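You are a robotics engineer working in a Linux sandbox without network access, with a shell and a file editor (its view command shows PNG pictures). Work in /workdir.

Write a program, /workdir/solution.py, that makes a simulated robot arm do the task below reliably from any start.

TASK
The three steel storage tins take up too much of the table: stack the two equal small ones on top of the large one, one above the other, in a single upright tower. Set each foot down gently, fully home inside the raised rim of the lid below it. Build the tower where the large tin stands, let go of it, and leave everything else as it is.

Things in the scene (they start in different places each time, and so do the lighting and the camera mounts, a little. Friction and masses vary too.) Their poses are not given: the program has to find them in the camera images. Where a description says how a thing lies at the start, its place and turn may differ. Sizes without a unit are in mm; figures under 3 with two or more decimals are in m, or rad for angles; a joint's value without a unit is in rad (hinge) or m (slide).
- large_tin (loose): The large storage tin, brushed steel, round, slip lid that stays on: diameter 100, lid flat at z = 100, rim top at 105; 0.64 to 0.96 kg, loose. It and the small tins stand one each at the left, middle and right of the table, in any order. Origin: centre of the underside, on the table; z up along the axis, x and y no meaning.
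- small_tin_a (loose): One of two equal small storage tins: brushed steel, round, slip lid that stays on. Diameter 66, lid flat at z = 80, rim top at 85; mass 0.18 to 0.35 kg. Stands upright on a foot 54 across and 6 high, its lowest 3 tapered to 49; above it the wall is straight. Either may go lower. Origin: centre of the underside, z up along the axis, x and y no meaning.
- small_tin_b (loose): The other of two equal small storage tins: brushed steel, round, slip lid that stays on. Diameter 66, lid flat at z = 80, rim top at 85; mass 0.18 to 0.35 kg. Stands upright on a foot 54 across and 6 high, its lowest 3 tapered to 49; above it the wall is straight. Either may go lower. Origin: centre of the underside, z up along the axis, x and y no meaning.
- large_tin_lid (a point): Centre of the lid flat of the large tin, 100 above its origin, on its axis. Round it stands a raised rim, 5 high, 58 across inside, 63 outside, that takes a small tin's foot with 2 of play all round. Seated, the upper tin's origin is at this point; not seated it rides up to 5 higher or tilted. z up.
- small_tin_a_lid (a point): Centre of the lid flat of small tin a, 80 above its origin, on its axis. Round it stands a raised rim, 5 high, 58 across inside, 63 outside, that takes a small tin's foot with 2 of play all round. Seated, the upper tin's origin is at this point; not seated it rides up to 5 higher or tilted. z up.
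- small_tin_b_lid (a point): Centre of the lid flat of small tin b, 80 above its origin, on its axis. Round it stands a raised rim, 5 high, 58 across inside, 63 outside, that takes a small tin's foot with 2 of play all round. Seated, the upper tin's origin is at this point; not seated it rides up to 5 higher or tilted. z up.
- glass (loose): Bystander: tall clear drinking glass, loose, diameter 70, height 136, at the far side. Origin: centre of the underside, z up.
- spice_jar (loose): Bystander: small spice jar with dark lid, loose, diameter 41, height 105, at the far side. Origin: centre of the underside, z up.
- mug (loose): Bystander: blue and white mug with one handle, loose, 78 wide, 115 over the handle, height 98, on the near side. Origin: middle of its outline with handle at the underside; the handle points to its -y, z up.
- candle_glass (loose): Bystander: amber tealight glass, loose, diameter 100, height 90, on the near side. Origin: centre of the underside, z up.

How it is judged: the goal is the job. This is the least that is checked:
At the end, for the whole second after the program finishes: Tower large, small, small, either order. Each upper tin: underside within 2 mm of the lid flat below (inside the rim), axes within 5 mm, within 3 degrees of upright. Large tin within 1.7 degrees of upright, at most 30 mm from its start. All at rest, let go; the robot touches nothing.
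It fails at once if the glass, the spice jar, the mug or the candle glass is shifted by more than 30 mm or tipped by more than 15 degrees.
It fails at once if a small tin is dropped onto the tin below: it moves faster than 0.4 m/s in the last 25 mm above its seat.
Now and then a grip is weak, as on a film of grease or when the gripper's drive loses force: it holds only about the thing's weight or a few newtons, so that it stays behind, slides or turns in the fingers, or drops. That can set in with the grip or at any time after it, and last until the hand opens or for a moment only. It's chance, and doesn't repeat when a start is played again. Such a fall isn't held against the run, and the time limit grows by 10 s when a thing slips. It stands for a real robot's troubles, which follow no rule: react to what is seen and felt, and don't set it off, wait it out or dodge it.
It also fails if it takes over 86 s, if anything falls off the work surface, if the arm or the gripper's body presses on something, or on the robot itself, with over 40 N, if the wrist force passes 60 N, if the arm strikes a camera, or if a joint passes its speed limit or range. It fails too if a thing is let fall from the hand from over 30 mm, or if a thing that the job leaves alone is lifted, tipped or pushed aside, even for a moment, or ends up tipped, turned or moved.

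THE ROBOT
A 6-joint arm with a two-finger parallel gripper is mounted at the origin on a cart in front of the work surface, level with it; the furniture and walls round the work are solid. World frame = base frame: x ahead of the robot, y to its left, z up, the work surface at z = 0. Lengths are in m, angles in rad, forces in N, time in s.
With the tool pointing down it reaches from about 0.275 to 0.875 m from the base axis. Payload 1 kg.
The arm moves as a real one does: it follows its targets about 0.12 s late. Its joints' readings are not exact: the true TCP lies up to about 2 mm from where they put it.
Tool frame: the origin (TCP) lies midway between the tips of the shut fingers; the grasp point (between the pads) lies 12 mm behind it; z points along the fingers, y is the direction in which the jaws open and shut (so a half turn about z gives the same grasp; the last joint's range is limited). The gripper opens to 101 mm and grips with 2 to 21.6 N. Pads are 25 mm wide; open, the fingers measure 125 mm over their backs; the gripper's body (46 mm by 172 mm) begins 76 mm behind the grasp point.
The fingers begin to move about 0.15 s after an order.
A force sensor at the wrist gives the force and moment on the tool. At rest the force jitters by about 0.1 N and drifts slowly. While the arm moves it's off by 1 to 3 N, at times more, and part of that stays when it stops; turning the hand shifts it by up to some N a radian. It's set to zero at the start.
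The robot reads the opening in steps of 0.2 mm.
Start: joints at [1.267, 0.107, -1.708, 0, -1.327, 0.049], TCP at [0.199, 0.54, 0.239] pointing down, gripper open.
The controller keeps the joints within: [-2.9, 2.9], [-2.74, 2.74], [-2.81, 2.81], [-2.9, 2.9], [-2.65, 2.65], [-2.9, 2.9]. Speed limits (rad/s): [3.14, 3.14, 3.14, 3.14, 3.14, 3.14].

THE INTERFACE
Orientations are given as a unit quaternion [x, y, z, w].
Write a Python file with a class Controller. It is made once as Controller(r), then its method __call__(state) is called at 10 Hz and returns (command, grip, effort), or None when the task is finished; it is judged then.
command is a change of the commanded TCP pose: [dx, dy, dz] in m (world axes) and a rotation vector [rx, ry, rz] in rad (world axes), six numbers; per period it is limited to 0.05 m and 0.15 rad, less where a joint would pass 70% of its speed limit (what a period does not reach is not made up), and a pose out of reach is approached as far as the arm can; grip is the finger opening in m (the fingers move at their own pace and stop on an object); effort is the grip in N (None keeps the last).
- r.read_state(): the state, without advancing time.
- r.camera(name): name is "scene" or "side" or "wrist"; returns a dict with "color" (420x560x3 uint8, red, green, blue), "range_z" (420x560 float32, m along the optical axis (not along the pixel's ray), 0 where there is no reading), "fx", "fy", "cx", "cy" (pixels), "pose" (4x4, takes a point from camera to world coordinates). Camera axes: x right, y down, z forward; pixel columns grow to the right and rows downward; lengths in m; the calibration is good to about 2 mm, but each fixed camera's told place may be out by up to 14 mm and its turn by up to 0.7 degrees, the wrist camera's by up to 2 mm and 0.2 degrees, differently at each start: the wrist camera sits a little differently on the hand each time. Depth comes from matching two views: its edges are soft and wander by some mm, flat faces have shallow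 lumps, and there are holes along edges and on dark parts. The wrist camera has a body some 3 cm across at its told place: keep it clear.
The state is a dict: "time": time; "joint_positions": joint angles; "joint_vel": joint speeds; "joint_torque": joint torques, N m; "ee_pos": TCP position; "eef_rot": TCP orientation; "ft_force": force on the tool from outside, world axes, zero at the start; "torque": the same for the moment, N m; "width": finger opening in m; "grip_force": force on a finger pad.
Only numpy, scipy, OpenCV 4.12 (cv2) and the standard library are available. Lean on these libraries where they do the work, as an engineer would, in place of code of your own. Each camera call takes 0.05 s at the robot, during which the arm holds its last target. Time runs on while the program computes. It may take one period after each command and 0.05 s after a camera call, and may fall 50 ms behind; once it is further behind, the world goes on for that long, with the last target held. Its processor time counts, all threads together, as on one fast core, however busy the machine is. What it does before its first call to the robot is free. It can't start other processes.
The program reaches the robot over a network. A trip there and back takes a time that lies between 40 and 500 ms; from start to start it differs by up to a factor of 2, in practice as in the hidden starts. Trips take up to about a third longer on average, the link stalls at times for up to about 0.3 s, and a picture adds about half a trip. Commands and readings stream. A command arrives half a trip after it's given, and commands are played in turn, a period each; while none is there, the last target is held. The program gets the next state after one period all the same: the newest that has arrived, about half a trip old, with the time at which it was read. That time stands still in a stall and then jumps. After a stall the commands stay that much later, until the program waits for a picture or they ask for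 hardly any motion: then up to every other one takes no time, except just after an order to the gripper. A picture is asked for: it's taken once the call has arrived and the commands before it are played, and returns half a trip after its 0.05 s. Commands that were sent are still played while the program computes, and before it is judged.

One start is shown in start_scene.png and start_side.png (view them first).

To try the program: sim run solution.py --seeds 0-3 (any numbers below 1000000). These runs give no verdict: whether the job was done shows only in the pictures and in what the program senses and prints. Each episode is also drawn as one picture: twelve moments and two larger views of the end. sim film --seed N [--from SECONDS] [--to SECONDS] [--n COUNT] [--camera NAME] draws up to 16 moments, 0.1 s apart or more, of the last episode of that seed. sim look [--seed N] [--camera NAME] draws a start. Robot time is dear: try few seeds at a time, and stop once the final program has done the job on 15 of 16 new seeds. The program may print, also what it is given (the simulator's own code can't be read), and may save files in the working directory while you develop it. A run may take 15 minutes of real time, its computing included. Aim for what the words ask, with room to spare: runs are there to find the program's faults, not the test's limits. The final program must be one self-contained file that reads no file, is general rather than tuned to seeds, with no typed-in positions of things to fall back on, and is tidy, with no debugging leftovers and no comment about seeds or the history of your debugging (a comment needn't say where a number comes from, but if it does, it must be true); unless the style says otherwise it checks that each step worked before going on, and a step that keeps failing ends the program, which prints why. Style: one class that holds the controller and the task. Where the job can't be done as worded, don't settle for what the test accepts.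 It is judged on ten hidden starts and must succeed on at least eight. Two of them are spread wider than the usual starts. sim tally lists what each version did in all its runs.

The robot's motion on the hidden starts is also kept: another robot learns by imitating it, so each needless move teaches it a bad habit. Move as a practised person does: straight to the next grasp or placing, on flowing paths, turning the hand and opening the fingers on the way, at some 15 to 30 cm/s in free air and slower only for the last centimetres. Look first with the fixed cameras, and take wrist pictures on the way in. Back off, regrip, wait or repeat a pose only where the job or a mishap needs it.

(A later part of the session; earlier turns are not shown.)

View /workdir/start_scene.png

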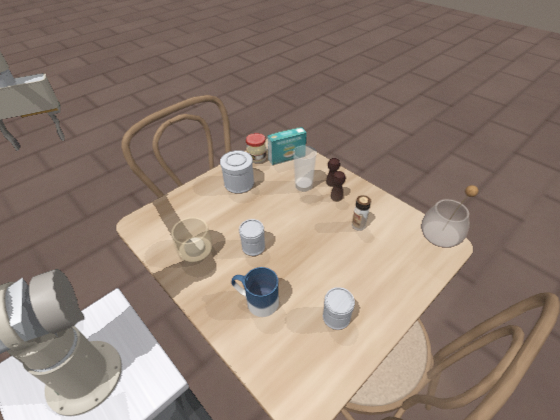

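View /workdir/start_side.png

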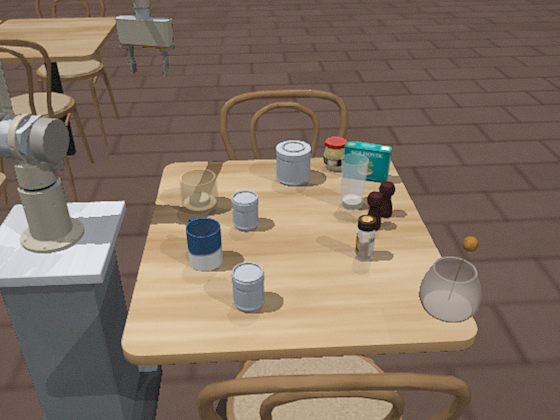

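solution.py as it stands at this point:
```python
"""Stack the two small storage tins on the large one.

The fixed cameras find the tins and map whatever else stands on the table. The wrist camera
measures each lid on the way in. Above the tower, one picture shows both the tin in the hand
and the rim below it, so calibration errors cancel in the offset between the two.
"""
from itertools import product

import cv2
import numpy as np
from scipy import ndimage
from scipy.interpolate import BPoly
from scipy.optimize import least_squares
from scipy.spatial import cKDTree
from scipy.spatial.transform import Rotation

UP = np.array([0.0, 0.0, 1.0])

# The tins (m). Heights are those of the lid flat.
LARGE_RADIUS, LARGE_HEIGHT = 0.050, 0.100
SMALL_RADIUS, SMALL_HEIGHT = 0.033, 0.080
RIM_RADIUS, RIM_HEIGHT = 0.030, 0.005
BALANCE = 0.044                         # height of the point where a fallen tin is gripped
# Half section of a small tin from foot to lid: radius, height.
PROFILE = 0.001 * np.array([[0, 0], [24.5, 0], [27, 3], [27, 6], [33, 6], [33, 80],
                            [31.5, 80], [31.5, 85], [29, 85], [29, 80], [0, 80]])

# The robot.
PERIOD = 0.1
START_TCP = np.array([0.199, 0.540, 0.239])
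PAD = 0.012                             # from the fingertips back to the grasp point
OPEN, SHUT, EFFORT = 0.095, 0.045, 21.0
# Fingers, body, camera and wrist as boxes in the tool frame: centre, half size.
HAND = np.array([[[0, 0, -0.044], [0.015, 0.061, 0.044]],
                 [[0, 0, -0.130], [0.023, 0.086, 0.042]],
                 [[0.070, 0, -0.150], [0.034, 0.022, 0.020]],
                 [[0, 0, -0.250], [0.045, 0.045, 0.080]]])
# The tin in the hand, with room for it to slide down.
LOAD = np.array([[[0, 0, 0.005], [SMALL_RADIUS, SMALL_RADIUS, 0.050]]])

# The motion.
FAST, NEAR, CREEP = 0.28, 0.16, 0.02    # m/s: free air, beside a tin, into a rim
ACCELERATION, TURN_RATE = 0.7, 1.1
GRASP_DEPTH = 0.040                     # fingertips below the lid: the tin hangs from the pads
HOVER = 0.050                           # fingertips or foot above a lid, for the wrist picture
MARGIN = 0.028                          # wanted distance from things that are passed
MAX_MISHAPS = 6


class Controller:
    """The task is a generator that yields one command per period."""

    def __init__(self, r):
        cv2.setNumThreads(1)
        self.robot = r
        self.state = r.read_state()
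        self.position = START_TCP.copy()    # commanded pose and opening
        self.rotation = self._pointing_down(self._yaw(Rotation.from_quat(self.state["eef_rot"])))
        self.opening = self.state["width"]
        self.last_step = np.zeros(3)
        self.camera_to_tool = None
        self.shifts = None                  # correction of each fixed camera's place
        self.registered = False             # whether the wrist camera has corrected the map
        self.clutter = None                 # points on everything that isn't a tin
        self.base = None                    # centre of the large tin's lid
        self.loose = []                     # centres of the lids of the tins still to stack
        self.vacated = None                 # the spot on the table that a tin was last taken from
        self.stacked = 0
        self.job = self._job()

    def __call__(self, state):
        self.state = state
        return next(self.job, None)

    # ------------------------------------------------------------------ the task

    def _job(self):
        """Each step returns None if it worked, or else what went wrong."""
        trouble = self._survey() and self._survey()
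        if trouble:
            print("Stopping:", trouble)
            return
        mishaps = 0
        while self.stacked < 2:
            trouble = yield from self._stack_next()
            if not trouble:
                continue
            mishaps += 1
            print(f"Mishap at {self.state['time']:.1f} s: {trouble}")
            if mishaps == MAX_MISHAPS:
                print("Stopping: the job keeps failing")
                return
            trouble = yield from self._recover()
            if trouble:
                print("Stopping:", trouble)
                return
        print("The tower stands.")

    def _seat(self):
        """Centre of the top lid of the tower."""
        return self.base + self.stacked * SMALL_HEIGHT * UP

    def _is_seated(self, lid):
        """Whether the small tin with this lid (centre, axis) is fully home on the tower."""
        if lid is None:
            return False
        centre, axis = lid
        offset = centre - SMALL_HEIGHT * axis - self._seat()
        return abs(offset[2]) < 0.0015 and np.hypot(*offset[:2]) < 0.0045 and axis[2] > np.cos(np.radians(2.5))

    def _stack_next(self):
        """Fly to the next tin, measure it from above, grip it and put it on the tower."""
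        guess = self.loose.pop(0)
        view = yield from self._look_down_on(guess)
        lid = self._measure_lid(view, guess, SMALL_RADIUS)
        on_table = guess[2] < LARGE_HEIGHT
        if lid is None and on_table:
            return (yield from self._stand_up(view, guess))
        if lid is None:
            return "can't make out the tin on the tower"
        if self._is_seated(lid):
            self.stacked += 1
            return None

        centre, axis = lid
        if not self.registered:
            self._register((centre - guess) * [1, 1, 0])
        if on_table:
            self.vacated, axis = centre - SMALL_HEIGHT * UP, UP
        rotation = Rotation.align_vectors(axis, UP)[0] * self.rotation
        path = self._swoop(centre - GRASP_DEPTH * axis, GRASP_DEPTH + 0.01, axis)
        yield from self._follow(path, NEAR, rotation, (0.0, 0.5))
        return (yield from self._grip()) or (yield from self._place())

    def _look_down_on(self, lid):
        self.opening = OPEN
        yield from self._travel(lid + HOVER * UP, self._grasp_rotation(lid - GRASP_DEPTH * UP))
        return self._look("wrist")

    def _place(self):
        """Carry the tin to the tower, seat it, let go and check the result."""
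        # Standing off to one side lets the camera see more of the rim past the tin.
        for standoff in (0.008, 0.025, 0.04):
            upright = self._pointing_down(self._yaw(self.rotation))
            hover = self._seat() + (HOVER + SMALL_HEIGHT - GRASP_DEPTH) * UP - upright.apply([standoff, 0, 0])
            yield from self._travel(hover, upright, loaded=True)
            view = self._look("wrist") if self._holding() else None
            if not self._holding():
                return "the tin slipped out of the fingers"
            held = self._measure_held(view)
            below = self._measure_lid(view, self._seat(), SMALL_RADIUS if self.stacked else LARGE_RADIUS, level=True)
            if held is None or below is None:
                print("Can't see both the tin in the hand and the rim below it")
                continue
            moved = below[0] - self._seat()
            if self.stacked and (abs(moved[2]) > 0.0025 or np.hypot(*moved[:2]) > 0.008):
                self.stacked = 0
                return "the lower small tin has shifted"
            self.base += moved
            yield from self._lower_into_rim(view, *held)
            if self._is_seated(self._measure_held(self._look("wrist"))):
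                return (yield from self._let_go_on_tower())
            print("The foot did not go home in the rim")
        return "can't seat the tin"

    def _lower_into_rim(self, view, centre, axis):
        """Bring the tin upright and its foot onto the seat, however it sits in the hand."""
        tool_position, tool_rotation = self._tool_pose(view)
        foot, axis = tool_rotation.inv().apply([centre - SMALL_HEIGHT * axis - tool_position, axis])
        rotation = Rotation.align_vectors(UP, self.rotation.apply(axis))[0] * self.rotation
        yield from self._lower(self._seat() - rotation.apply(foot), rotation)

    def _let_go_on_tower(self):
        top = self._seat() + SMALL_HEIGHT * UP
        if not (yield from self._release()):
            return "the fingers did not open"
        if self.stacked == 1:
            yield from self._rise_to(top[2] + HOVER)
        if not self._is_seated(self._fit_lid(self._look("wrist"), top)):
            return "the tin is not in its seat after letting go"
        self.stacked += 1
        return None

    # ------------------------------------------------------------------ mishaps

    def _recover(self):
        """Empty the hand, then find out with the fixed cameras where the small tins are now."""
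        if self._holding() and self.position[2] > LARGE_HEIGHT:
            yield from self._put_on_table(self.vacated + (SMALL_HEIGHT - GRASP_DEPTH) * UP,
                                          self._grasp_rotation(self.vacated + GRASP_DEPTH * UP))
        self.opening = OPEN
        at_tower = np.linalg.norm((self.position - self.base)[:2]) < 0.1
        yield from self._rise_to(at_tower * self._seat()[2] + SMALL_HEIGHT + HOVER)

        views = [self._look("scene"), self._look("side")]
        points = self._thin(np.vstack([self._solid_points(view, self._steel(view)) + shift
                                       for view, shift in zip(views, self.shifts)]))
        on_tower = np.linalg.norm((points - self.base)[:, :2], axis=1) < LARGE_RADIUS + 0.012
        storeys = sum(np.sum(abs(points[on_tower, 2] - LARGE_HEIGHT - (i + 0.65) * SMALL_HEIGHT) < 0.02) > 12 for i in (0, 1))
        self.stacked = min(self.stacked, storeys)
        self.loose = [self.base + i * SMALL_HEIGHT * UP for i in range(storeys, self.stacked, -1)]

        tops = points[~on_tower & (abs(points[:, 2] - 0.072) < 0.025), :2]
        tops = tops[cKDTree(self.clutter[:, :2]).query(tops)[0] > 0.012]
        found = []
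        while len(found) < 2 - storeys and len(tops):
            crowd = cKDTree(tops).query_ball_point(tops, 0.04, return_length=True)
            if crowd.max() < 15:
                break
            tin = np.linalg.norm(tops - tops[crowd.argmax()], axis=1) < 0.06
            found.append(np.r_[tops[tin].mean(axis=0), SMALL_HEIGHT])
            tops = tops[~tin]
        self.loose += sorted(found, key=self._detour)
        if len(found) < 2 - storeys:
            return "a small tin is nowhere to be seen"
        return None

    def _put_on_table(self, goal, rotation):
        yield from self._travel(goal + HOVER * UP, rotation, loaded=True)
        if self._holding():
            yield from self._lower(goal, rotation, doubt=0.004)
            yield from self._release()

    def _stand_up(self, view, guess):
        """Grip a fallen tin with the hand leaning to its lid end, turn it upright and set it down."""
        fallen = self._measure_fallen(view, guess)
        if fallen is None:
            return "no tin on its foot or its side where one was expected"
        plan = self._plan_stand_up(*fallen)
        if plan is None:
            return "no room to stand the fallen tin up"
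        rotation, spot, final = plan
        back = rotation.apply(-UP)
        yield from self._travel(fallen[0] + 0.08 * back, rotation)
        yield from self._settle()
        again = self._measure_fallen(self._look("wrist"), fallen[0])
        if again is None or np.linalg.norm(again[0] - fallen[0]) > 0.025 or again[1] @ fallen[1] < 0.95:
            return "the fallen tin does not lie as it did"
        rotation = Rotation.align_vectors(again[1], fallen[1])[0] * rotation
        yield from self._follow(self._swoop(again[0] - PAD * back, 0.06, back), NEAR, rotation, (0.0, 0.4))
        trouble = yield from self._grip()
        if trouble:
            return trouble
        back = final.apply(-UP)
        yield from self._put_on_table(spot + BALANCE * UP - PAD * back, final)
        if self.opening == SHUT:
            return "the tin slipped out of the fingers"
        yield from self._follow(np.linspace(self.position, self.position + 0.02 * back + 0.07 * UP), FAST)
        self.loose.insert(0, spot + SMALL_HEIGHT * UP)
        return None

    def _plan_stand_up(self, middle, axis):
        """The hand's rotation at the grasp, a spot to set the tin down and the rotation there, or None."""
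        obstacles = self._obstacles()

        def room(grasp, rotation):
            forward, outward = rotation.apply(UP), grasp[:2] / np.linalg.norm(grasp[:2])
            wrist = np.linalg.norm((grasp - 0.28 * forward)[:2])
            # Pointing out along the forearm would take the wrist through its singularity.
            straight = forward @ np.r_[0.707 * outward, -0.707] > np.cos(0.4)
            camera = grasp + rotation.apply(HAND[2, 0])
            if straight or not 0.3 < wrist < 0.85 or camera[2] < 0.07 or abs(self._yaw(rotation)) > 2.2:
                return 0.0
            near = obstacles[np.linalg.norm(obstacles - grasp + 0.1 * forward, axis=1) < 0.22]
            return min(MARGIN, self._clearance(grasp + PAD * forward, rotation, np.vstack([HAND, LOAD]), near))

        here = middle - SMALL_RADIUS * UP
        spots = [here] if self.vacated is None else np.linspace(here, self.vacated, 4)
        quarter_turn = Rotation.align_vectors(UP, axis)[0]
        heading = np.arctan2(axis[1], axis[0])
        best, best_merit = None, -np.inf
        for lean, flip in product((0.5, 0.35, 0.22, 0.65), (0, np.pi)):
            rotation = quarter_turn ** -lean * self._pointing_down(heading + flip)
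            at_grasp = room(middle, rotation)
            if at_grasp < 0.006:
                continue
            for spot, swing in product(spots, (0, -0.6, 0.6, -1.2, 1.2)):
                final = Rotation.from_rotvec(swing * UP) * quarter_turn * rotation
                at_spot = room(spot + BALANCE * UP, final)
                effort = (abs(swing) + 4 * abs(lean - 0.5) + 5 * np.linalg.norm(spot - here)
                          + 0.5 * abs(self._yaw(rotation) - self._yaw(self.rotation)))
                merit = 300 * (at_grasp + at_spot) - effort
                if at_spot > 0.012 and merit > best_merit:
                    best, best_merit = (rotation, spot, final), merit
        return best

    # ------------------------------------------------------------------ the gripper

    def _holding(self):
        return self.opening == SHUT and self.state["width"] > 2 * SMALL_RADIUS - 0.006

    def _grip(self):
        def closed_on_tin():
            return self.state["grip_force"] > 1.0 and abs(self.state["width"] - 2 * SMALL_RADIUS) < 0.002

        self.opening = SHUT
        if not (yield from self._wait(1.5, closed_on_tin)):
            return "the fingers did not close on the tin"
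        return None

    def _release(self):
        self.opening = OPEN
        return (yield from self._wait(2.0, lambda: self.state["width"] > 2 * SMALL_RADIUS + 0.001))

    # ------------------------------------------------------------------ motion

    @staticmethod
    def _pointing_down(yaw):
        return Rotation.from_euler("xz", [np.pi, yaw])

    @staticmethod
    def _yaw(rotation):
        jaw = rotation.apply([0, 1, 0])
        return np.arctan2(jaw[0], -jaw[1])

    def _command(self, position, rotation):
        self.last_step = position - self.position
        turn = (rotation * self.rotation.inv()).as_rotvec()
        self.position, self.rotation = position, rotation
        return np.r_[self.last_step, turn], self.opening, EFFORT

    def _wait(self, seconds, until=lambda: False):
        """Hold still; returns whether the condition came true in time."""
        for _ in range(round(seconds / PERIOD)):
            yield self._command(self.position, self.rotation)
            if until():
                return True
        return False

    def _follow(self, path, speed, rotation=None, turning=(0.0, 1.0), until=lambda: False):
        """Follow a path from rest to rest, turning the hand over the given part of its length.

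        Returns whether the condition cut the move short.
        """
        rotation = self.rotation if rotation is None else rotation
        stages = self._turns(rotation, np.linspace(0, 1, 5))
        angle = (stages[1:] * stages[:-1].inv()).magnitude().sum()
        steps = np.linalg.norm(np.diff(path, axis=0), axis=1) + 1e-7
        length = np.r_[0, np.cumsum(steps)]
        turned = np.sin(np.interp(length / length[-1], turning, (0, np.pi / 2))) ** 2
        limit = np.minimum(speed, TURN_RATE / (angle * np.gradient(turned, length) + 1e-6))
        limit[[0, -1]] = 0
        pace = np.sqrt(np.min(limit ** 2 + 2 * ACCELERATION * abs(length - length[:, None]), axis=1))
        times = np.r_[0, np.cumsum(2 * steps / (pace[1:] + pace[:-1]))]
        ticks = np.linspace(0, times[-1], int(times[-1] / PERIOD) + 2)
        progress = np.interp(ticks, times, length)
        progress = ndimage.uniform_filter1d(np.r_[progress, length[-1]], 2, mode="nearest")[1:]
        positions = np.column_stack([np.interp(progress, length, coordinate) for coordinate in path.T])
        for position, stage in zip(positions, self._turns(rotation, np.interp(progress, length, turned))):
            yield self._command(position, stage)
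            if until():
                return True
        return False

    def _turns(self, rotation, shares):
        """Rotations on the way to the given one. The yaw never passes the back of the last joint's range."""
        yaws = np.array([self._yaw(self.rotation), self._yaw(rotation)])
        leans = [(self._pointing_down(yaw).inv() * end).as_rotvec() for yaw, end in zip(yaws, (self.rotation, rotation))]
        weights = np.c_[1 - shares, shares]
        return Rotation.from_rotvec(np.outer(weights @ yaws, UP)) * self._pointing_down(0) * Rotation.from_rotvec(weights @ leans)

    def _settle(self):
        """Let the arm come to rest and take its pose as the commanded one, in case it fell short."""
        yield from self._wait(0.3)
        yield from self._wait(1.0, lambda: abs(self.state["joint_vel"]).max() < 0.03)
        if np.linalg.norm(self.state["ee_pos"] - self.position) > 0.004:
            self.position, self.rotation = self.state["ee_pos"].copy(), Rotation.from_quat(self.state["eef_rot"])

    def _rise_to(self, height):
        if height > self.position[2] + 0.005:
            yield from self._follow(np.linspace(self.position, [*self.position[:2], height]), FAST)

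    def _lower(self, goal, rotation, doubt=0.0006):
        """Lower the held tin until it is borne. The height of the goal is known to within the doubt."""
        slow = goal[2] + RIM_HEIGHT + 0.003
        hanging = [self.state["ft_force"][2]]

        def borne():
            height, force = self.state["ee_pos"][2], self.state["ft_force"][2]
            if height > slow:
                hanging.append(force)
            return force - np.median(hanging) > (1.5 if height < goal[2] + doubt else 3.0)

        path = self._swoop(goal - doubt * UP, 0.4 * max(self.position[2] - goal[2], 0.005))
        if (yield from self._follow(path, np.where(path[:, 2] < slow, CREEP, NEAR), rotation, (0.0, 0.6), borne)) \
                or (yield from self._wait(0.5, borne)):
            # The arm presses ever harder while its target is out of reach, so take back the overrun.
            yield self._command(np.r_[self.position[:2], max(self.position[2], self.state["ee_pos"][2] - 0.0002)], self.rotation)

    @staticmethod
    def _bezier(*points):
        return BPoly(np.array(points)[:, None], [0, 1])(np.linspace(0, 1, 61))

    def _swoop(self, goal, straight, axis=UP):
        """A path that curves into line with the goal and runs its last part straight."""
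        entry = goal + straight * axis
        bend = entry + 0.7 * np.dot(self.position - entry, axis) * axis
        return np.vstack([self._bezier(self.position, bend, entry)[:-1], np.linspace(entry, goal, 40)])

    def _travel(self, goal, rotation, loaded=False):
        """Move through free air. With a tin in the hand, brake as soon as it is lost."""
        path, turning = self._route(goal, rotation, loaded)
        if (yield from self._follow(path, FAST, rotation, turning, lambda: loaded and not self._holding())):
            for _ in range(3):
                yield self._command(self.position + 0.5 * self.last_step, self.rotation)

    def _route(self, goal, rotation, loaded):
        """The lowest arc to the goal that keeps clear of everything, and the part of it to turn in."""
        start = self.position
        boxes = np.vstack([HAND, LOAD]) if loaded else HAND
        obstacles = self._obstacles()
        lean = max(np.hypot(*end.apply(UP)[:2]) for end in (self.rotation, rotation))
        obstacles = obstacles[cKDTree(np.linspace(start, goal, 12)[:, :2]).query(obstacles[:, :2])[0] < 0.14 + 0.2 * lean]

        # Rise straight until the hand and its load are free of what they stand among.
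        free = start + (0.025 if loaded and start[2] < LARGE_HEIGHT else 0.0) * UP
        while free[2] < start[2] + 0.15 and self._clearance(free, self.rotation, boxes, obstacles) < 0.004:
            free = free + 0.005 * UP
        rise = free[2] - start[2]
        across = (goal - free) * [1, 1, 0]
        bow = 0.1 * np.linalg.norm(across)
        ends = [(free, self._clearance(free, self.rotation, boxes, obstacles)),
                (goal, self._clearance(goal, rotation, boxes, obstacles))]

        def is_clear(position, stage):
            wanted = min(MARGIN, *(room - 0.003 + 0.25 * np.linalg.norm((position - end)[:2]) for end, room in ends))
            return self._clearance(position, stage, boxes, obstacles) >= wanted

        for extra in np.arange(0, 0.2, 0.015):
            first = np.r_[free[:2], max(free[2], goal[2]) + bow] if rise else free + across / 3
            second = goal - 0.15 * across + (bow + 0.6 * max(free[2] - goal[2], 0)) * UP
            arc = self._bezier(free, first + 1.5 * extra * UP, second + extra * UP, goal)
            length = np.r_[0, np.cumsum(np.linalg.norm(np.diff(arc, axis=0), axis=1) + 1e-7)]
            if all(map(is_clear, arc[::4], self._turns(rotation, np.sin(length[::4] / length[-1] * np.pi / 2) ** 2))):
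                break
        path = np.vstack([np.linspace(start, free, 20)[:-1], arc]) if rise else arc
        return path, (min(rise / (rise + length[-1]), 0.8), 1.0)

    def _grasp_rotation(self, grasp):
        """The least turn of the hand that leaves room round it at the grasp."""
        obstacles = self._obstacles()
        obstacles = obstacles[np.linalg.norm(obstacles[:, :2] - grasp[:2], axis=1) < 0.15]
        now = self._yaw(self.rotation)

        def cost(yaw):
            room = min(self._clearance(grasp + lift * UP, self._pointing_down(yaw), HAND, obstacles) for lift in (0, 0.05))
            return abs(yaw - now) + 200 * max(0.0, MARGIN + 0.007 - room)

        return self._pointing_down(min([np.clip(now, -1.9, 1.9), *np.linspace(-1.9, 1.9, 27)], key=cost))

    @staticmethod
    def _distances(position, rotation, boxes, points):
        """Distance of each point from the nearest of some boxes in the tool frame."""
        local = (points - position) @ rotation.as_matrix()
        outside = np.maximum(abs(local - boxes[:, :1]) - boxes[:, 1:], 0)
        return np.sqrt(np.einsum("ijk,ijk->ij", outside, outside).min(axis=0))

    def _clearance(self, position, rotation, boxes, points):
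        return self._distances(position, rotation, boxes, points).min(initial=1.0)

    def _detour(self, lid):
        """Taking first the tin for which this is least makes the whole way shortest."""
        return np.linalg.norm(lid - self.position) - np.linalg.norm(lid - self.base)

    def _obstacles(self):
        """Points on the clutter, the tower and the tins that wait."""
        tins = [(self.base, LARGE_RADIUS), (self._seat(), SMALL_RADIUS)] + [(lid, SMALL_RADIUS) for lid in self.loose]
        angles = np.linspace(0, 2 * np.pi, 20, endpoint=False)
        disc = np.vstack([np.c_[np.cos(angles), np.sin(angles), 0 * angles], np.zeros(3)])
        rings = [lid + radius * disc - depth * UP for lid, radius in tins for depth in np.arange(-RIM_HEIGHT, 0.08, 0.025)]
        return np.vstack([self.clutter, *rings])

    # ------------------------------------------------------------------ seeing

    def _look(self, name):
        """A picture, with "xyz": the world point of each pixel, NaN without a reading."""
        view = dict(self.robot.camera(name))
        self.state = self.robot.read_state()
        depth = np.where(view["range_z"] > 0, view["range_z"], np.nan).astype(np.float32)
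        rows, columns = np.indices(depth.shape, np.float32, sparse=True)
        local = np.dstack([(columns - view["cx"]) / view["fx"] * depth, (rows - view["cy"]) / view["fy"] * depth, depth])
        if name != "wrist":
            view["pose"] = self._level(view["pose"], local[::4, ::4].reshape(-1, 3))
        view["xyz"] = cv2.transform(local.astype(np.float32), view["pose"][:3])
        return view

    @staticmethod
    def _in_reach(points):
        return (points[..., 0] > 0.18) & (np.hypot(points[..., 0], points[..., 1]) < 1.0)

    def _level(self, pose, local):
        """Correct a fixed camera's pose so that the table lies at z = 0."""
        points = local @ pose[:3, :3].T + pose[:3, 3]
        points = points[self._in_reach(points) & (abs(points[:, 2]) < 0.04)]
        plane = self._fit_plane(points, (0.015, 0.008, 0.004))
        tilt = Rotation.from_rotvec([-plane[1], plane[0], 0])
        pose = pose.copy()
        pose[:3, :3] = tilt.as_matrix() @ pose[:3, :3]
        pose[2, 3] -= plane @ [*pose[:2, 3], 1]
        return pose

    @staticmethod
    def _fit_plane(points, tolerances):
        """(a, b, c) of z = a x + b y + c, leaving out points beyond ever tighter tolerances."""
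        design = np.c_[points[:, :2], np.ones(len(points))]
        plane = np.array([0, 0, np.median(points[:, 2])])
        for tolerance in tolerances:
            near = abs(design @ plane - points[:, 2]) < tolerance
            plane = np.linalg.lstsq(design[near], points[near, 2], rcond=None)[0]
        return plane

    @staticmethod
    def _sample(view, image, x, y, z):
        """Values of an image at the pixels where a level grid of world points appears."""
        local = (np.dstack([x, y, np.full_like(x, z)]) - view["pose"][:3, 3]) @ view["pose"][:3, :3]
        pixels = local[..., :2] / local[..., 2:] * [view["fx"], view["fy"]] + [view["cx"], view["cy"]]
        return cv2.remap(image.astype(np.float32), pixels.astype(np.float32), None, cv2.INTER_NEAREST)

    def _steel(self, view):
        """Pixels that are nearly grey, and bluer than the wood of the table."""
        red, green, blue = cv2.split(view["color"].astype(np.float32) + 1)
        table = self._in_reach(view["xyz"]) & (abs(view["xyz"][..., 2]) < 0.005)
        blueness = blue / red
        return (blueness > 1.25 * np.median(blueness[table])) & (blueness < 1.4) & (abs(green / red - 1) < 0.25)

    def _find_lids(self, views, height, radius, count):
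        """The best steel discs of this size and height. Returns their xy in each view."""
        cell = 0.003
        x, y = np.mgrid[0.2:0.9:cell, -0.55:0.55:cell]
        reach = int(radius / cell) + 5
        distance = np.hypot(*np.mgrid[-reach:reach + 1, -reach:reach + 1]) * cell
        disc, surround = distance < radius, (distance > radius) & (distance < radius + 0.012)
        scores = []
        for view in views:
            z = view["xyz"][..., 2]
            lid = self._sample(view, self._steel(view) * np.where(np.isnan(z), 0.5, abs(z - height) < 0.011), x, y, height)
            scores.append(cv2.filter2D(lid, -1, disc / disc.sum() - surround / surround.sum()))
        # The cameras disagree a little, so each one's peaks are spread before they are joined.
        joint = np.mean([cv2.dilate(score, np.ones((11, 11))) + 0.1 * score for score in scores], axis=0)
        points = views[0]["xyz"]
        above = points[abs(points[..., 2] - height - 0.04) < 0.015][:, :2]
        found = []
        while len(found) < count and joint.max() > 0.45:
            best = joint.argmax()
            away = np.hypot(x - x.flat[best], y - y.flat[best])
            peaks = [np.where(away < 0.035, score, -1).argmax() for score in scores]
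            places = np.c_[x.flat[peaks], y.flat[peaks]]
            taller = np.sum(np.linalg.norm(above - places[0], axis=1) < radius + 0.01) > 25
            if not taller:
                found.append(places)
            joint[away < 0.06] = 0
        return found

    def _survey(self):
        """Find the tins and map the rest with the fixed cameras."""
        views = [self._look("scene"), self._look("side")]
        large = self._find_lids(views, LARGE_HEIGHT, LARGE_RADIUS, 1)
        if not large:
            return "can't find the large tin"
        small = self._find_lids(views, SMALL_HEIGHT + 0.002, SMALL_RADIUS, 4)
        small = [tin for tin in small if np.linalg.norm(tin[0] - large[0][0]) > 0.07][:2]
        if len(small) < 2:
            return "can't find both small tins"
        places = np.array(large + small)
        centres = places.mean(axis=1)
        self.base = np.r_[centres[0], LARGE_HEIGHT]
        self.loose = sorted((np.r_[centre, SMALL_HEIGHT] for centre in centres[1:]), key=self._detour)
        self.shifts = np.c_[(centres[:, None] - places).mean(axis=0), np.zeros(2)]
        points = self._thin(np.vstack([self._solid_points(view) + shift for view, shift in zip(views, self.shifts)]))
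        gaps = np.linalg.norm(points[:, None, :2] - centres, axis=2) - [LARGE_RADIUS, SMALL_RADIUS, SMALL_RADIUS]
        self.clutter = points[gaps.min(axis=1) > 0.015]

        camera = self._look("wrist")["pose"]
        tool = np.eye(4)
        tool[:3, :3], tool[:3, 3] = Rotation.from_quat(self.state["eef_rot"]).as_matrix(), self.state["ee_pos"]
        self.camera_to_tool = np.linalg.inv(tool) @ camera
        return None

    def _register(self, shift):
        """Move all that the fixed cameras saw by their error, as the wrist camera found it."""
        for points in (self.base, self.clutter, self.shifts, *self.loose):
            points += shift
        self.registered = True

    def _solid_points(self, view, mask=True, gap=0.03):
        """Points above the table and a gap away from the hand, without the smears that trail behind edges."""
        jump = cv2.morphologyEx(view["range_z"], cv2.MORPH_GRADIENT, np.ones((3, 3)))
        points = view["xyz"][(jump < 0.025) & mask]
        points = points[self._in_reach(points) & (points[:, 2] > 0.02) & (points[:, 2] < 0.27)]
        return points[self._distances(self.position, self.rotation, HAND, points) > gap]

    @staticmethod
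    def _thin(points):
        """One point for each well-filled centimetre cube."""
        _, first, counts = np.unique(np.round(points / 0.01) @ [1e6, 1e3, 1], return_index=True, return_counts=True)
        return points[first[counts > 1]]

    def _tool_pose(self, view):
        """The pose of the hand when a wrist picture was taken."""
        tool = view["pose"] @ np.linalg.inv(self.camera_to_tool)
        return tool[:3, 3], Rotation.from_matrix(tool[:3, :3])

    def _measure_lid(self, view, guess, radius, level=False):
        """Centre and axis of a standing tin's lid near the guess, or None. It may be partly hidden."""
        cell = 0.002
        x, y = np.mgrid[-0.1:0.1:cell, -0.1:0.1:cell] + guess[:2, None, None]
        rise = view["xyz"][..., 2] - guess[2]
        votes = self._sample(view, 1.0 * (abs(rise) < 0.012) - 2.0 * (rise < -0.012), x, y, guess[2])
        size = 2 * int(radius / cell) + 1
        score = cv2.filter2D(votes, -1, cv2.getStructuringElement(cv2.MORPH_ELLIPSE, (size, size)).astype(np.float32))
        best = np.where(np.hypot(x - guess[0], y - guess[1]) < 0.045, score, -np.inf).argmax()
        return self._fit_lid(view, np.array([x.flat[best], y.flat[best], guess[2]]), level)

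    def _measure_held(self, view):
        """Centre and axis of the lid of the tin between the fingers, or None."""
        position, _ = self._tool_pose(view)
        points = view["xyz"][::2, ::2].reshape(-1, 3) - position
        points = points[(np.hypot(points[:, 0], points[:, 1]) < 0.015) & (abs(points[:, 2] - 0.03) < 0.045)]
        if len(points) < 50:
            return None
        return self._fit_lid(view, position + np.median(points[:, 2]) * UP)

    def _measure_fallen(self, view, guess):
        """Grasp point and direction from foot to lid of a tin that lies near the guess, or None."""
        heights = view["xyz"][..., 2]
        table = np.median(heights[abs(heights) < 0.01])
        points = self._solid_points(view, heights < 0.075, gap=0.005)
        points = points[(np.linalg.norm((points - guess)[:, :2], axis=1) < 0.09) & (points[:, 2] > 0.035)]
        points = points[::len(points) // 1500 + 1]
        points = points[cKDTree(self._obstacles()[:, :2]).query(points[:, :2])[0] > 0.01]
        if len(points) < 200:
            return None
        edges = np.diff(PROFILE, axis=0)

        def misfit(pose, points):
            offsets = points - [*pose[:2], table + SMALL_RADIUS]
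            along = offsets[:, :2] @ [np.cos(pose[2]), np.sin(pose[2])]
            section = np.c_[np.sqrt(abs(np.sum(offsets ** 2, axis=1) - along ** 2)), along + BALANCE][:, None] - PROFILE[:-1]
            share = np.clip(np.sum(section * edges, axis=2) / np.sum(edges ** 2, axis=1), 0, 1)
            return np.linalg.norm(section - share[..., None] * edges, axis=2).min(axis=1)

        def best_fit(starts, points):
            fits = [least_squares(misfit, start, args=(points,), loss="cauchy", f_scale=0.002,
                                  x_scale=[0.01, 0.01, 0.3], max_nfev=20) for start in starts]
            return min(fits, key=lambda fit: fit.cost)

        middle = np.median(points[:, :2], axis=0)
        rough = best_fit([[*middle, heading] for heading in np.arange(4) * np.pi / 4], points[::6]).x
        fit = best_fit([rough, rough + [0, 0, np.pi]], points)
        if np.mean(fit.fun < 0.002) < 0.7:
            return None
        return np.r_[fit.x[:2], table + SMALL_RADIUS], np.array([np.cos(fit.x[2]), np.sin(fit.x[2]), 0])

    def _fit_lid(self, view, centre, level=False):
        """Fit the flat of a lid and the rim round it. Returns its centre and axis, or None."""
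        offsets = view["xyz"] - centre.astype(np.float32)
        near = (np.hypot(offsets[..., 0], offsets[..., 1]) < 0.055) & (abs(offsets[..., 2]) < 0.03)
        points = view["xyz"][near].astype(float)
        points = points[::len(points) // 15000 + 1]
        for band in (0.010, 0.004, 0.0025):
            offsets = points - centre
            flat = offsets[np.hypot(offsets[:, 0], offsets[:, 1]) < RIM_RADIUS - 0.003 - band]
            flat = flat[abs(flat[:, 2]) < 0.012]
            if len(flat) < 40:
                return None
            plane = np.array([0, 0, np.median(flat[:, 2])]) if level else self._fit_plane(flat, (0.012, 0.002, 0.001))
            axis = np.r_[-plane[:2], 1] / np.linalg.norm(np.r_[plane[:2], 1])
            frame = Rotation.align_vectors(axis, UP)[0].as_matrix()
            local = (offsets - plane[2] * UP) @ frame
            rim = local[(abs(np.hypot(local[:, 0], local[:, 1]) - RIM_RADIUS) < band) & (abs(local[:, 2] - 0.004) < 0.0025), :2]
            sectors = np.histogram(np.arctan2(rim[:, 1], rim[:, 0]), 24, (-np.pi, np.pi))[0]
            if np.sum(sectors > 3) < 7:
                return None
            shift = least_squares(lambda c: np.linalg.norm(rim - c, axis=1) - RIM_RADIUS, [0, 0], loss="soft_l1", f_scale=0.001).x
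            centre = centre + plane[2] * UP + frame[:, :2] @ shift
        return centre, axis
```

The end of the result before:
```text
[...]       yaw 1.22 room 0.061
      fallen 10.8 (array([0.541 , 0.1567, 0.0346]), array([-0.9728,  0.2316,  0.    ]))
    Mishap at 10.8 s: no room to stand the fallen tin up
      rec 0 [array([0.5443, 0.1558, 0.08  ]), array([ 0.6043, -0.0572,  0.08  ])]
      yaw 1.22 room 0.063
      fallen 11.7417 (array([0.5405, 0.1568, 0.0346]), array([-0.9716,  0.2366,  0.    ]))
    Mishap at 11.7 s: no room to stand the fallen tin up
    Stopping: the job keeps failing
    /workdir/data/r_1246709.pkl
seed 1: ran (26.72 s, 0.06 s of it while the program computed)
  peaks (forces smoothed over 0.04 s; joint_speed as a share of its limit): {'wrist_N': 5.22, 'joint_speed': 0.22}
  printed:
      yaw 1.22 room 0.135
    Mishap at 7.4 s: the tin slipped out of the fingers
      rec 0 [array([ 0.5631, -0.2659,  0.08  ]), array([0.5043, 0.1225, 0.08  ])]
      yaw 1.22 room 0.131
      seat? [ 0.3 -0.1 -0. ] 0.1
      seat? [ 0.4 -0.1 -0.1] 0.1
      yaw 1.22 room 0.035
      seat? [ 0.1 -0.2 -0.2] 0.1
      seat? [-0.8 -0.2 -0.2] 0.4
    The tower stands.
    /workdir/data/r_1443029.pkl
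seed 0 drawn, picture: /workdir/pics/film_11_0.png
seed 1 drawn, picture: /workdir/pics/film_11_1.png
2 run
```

```bash
cd /workdir; cat > replay.py <<'E'
import pickle,sys,numpy as np,cv2
import solution as S
np.set_printoptions(precision=4,suppress=True)
class R:
    def __init__(s,f): s.log,s.pics=pickle.load(open(f,'rb'));s.st=s.log[0][0];s.i=0
    def read_state(s): return s.st
    def camera(s,n): _,c,s.st=s.pics[s.i];s.i+=1;return c
if __name__=='__main__':
  ims=[]
  for f in sys.argv[1:]:
    r=R(f);c=S.Controller(r);c._survey();g=c.loose[0].copy();l=c._measure_lid(c._look('wrist'),g,.033);print('base',c.base,'tin',g,l[0]);c._register((l[0]-g)*[1,1,0])
    o=c._fit_lid
    c._fit_lid=lambda v,p,l=False:(print(' start',p),o(v,p,l))[1]
    row=[]
    for k in range(2):
        v=c._look('wrist');print(c._measure_held(v),c._measure_lid(v,c.base,.05,True))
        row+=[v['color'][...,::-1],cv2.applyColorMap(np.clip((np.nan_to_num(v['xyz'][...,2])-.09)/.03*255,0,255).astype('uint8'),cv2.COLORMAP_TURBO)]
    ims.append(np.hstack(row[:3]))
  cv2.imwrite('pics/a.png',np.vstack(ims))
E
python3 replay.py data/r_1353912.pkl data/r_1085997.pkl
```

View /workdir/pics/a.png

```text
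base [ 0.5285 -0.199   0.1   ] tin [0.479  0.1955 0.08  ] [0.4903 0.2132 0.0807]
 start [ 0.535  -0.1854  0.23  ]
 start [ 0.5358 -0.1913  0.1   ]
(array([ 0.5353, -0.1849,  0.23  ]), array([ 0.0049, -0.0031,  1.    ])) None
 start [ 0.5314 -0.2038  0.2299]
 start [ 0.5358 -0.1933  0.1   ]
(array([ 0.5315, -0.2033,  0.2299]), array([ 0.0006, -0.0035,  1.    ])) (array([ 0.5353, -0.1915,  0.101 ]), array([-0., -0.,  1.]))
base [ 0.5405 -0.1375  0.1   ] tin [0.3995 0.3155 0.08  ] [0.4048 0.3293 0.0823]
 start [ 0.5406 -0.1276  0.23  ]
 start [ 0.5418 -0.1317  0.1   ]
(array([ 0.5398, -0.127 ,  0.23  ]), array([ 0.0055, -0.0056,  1.    ])) None
 start [ 0.5381 -0.1464  0.2302]
 start [ 0.5418 -0.1337  0.1   ]
(array([ 0.5371, -0.1458,  0.2302]), array([ 0.0017, -0.0015,  1.    ])) (array([ 0.5428, -0.1313,  0.1027]), array([-0., -0.,  1.]))
```

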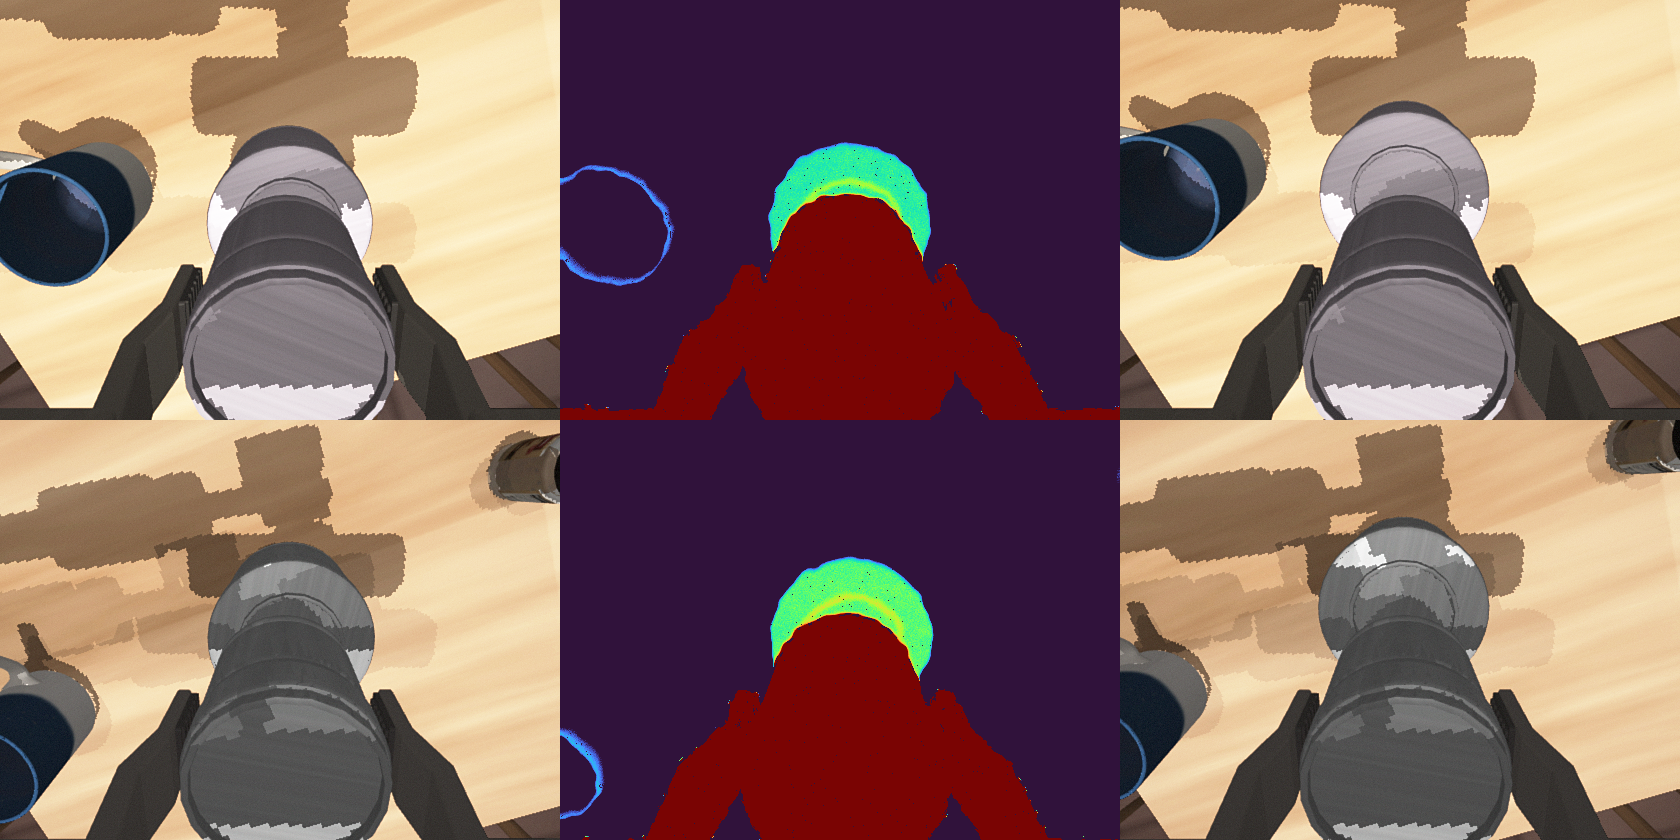

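```bash
cd /workdir; head -7 ed.py > edh.py; cat edh.py - > ed2.py <<'E'
rep("(0.008, 0.025, 0.04)","(0.014, 0.028, 0.04)")
rep('''        """Move all that the fixed cameras saw by their error, as the wrist camera found it."""''','''        """Correct the map by the error found at one tin, of which only a part is common to all things."""''')
rep("points += shift","points += 0.6 * shift")
rep("< RIM_RADIUS - 0.003 - band]","< RIM_RADIUS - (0.005 if level else 0.003 + band)]")
rep('print("Stopping: the job keeps failing")','print(f"Stopping after {mishaps} mishaps: {trouble}")')
between("    def _stand_up(","    # ------------------------------------------------------------------ the gripper",'''    def _stand_up(self, view, guess):
        """Grip a fallen tin with the hand leaning to its lid end, turn it upright and set it down.

        If the hand has no room to lean, first lay the tin where it has.
        """
        fallen = self._measure_fallen(view, guess)
        if fallen is None:
            return "no tin on its foot or its side where one was expected"
        plan = self._plan_stand_up(*fallen) or self._plan_lay_aside(*fallen)
        self.rescues += 1
        if plan is None or self.rescues > MAX_MISHAPS:
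            return "can't stand the fallen tin up"
        rotation, goal, final = plan
        back = rotation.apply(-UP)
        yield from self._travel(fallen[0] + 0.08 * back, rotation)
        yield from self._settle()
        again = self._measure_fallen(self._look("wrist"), fallen[0])
        if again is None or np.linalg.norm(again[0] - fallen[0]) > 0.025 or again[1] @ fallen[1] < 0.95:
            return "the fallen tin does not lie as it did"
        rotation = Rotation.align_vectors(again[1], fallen[1])[0] * rotation
        yield from self._follow(self._swoop(again[0] - PAD * back, 0.06, back), NEAR, rotation, (0.0, 0.4))
        back = final.apply(-UP)
        trouble = (yield from self._grip()) or (yield from self._put_on_table(goal - PAD * back, final))
        if trouble:
            return trouble
        self.loose.insert(0, np.r_[goal[:2], SMALL_HEIGHT])
        yield from self._follow(np.linspace(self.position, self.loose[0] + 0.02 * back + 0.02 * UP), FAST)
        return None

    def _room(self, grasp, rotation, obstacles):
        """Clearance of a leaning hand with its grasp point here, up to MARGIN; 0 if the arm can't pose so."""
        forward, outward = rotation.apply(UP), grasp[:2] / np.linalg.norm(grasp[:2])
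        position = grasp + PAD * forward
        upward = rotation.inv().apply(UP)
        lowest = position[2] + np.min(HAND[1:, 0] @ upward - HAND[1:, 1] @ abs(upward))
        wrist = np.linalg.norm((grasp - 0.27 * forward)[:2])
        # Pointing out along the forearm would take the wrist through its singularity.
        singular = forward @ np.r_[0.69 * outward, -0.72] > np.cos(0.28)
        if singular or not 0.3 < wrist < 0.86 or lowest < 0.01 or abs(self._yaw(rotation)) > 2.2:
            return 0.0
        near = obstacles[np.linalg.norm(obstacles - grasp + 0.1 * forward, axis=1) < 0.22]
        return min(MARGIN, self._clearance(position, rotation, HAND, near))

    def _free_spots(self, middle, obstacles):
        """Spots with room for a tin, on the line from a fallen one to where the last one stood."""
        here = middle - SMALL_RADIUS * UP
        spots = np.linspace(here, here if self.vacated is None else self.vacated, 4)
        return spots[cKDTree(obstacles[:, :2]).query(spots[:, :2])[0] > SMALL_RADIUS + 0.025]

    def _plan_stand_up(self, middle, axis):
        """The hand's rotation at the grasp, then its grasp point and rotation at the end, or None."""
        obstacles = self._obstacles()
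        spots = self._free_spots(middle, obstacles)
        quarter_turn = Rotation.align_vectors(UP, axis)[0]
        best, best_merit = None, -np.inf
        for lean, flip in product((0.5, 0.35, 0.22, 0.65), (0, np.pi)):
            rotation = quarter_turn ** -lean * self._pointing_down(np.arctan2(axis[1], axis[0]) + flip)
            at_grasp = self._room(middle, rotation, obstacles)
            if at_grasp < 0.015:
                continue
            for spot, swing in product(spots, (0, -0.6, 0.6, -1.2, 1.2)):
                goal, final = spot + BALANCE * UP, Rotation.from_rotvec(swing * UP) * quarter_turn * rotation
                at_goal = self._room(goal, final, obstacles)
                effort = (abs(swing) + 4 * abs(lean - 0.5) + 5 * np.linalg.norm(goal - middle)
                          + 0.5 * abs(self._yaw(rotation) - self._yaw(self.rotation)))
                merit = 300 * (at_grasp + at_goal) - effort
                if at_goal > 0.015 and merit > best_merit:
                    best, best_merit = (rotation, goal, final), merit
        return best

    def _plan_lay_aside(self, middle, axis):
        """A plan of the same form that lays the tin, gripped from above, where it can be stood up."""
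        obstacles = self._obstacles()
        grasps = [self._pointing_down(np.arctan2(axis[1], axis[0]) + flip) for flip in (0, np.pi)]
        rotation = max(grasps, key=lambda grasp: self._room(middle, grasp, obstacles))
        if self._room(middle, rotation, obstacles) < 0.005:
            return None
        for spot, swing in product(self._free_spots(middle, obstacles)[::-1], (0, -0.8, 0.8, -1.6, 1.6)):
            goal, turn = spot + SMALL_RADIUS * UP, Rotation.from_rotvec(swing * UP)
            if self._room(goal, turn * rotation, obstacles) > 0.015 and self._plan_stand_up(goal, turn.apply(axis)):
                return rotation, goal, turn * rotation
        return None

''')
between("    def _put_on_table(","    def _stand_up",'''    def _put_on_table(self, goal, rotation):
        yield from self._travel(goal + HOVER * UP, rotation, loaded=True)
        if not self._holding():
            return "the tin slipped out of the fingers"
        yield from self._settle()
        yield from self._lower(goal, rotation, doubt=0.004)
        return (yield from self._release())

''')
rep('''        return (yield from self._wait(2.0, lambda: self.state["width"] > 2 * SMALL_RADIUS + 0.001))
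''','''        if not (yield from self._wait(2.0, lambda: self.state["width"] > 2 * SMALL_RADIUS + 0.001)):
            return "the fingers did not open"
        return None
''')
rep('''        if not (yield from self._release()):
            return "the fingers did not open"
        if self.stacked''','''        trouble = yield from self._release()
        if trouble:
            return trouble
        if self.stacked''')
rep("        self.stacked = 0\n        self.job","        self.stacked = 0                    # small tins known to be home on the tower\n        self.rescues = 0                    # tries at standing a fallen tin up\n        self.job")
open('solution.py','w').write(s)
E
python3 ed2.py; python3 replay.py data/r_1353912.pkl data/r_1085997.pkl | grep array
cat solution.py devtail.py > dev.py; cat solution.py devtail.py drop.py > devdrop.py; sim run devdrop.py --seeds 0; sim run devdrop.py --seeds 8-10
```

```text
(array([ 0.5353, -0.1849,  0.23  ]), array([ 0.0049, -0.0031,  1.    ])) (array([ 0.5354, -0.1915,  0.1017]), array([-0., -0.,  1.]))
(array([ 0.5315, -0.2033,  0.2299]), array([ 0.0006, -0.0035,  1.    ])) (array([ 0.5353, -0.1915,  0.101 ]), array([-0., -0.,  1.]))
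(array([ 0.5398, -0.127 ,  0.23  ]), array([ 0.0055, -0.0056,  1.    ])) (array([ 0.5427, -0.1317,  0.103 ]), array([-0., -0.,  1.]))
(array([ 0.5371, -0.1458,  0.2302]), array([ 0.0017, -0.0015,  1.    ])) (array([ 0.5428, -0.1313,  0.1027]), array([-0., -0.,  1.]))
seed 0: ran (39.68 s, 0.4 s of it while the program computed)
  peaks (forces smoothed over 0.04 s; joint_speed as a share of its limit): {'wrist_N': 6.9, 'joint_speed': 0.7}
  printed:
      yaw 1.22 room 0.071
    Mishap at 6.1 s: the tin slipped out of the fingers
      rec 0 [array([0.5277, 0.191 , 0.08  ]), array([ 0.6031, -0.065 ,  0.08  ])]
      yaw 1.22 room 0.075
      fallen 7.7833 (array([0.524 , 0.1966, 0.0345]), array([-0.9785,  0.2061,  0.    ]))
      fallen 10.45 (array([0.5222, 0.198 , 0.0329]), array([-0.9803,  0.1977,  0.    ]))
      yaw -0.81 room 0.071
      seat? [0.4 0.7 0.7] 0.1
      seat? [0.3 0.7 0.2] 0.3
      yaw -0.81 room 0.062
    Mishap at 29.6 s: the tin slipped out of the fingers
      rec 1 [array([ 0.6015, -0.0657,  0.08  ])]
      yaw -0.81 room 0.061
      seat? [0.3 0.8 0.8] 0.1
      seat? [0.2 1.6 0. ] 0.2
    The tower stands.
    /workdir/data/r_1246709.pkl
seed 0 drawn, picture: /workdir/pics/film_12_0.png
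1 run
seed 8: ran (35.58 s, 0.33 s of it while the program computed)
  peaks (forces smoothed over 0.04 s; joint_speed as a share of its limit): {'wrist_N': 7.07, 'joint_speed': 0.7}
  printed:
      yaw 1.17 room 0.035
    Mishap at 6.8 s: the tin slipped out of the fingers
      rec 0 [array([0.5814, 0.1999, 0.08  ]), array([ 0.4891, -0.1685,  0.08  ])]
      yaw 1.17 room 0.041
      fallen 8.7333 (array([0.5784, 0.2091, 0.036 ]), array([-0.9361,  0.3518,  0.    ]))
      fallen 11.4917 (array([0.5781, 0.2108, 0.0346]), array([-0.9417,  0.3366,  0.    ]))
      yaw -1.56 room 0.046
      seat? [ 1.  -2.1 -0.3] 0.6
      seat? [ 0.9 -1.9 -0.6] 0.2
      yaw -1.17 room 0.037
      seat? [ 0.6 -2.  -0.2] 0.6
      seat? [ 0.5 -1.  -0.2] 0.3
    The tower stands.
    /workdir/data/r_1144020.pkl
seed 9: ran (35.83 s, 0.39 s of it while the program computed)
  peaks (forces smoothed over 0.04 s; joint_speed as a share of its limit): {'wrist_N': 4.52, 'joint_speed': 0.56}
  printed:
      yaw 1.22 room 0.045
    Mishap at 6.3 s: the tin slipped out of the fingers
      rec 0 [array([0.5591, 0.0605, 0.08  ]), array([0.7096, 0.0402, 0.08  ])]
      yaw 1.22 room 0.053
      fallen 8.0 (array([0.5689, 0.0573, 0.0347]), array([ 0.7982, -0.6024,  0.    ]))
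      fallen 10.7833 (array([0.5686, 0.0585, 0.0351]), array([ 0.7877, -0.6161,  0.    ]))
      yaw -1.25 room 0.048
      seat? [ 0.4 -0.8  0.2] 0.1
      seat? [ 0.4 -0.6  0.2] 0.1
      yaw -1.25 room 0.044
      seat? [ 0.3 -0.7  0.2] 0.1
      seat? [ 0.5 -0.   0.1] 0.5
    The tower stands.
    /workdir/data/r_1163134.pkl
seed 10: ran (15.99 s, 0.7 s of it while the program computed)
  peaks (forces smoothed over 0.04 s; joint_speed as a share of its limit): {'wrist_N': 4.48, 'joint_speed': 0.3}
  printed:
      yaw 0.58 room 0.040
    Mishap at 6.8 s: the tin slipped out of the fingers
      rec 0 [array([0.4469, 0.1413, 0.08  ]), array([0.6832, 0.0824, 0.08  ])]
      yaw 0.29 room 0.035
      fallen 9.65 (array([0.4442, 0.1471, 0.034 ]), array([-0.5341,  0.8454,  0.    ]))
    Mishap at 9.7 s: can't stand the fallen tin up
      rec 0 [array([0.4473, 0.1402, 0.08  ]), array([0.6849, 0.0835, 0.08  ])]
      yaw 0.29 room 0.035
      fallen 10.8167 (array([0.4441, 0.1471, 0.034 ]), array([-0.5277,  0.8494,  0.    ]))
    Mishap at 10.8 s: can't stand the fallen tin up
      rec 0 [array([0.4482, 0.1405, 0.08  ]), array([0.6849, 0.083 , 0.08  ])]
      yaw 0.29 room 0.036
      fallen 12.05 (array([0.4443, 0.147 , 0.034 ]), array([-0.538,  0.843,  0.   ]))
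    Mishap at 12.1 s: can't stand the fallen tin up
      rec 0 [array([0.4488, 0.1402, 0.08  ]), array([0.6845, 0.0839, 0.08  ])]
      yaw 0.29 room 0.036
      fallen 13.175 (array([0.4441, 0.1473, 0.034 ]), array([-0.5316,  0.847 ,  0.    ]))
    Mishap at 13.2 s: can't stand the fallen tin up
      rec 0 [array([0.4471, 0.1416, 0.08  ]), array([0.684 , 0.0825, 0.08  ])]
      yaw 0.29 room 0.035
      fallen 14.45 (array([0.4444, 0.1466, 0.034 ]), array([-0.5271,  0.8498,  0.    ]))
    Mishap at 14.4 s: can't stand the fallen tin up
    Stopping after 6 mishaps: can't stand the fallen tin up
    /workdir/data/r_1113997.pkl
seed 8 drawn, picture: /workdir/pics/film_15_8.png
seed 9 drawn, picture: /workdir/pics/film_15_9.png
seed 10 drawn, picture: /workdir/pics/film_15_10.png
3 run
```

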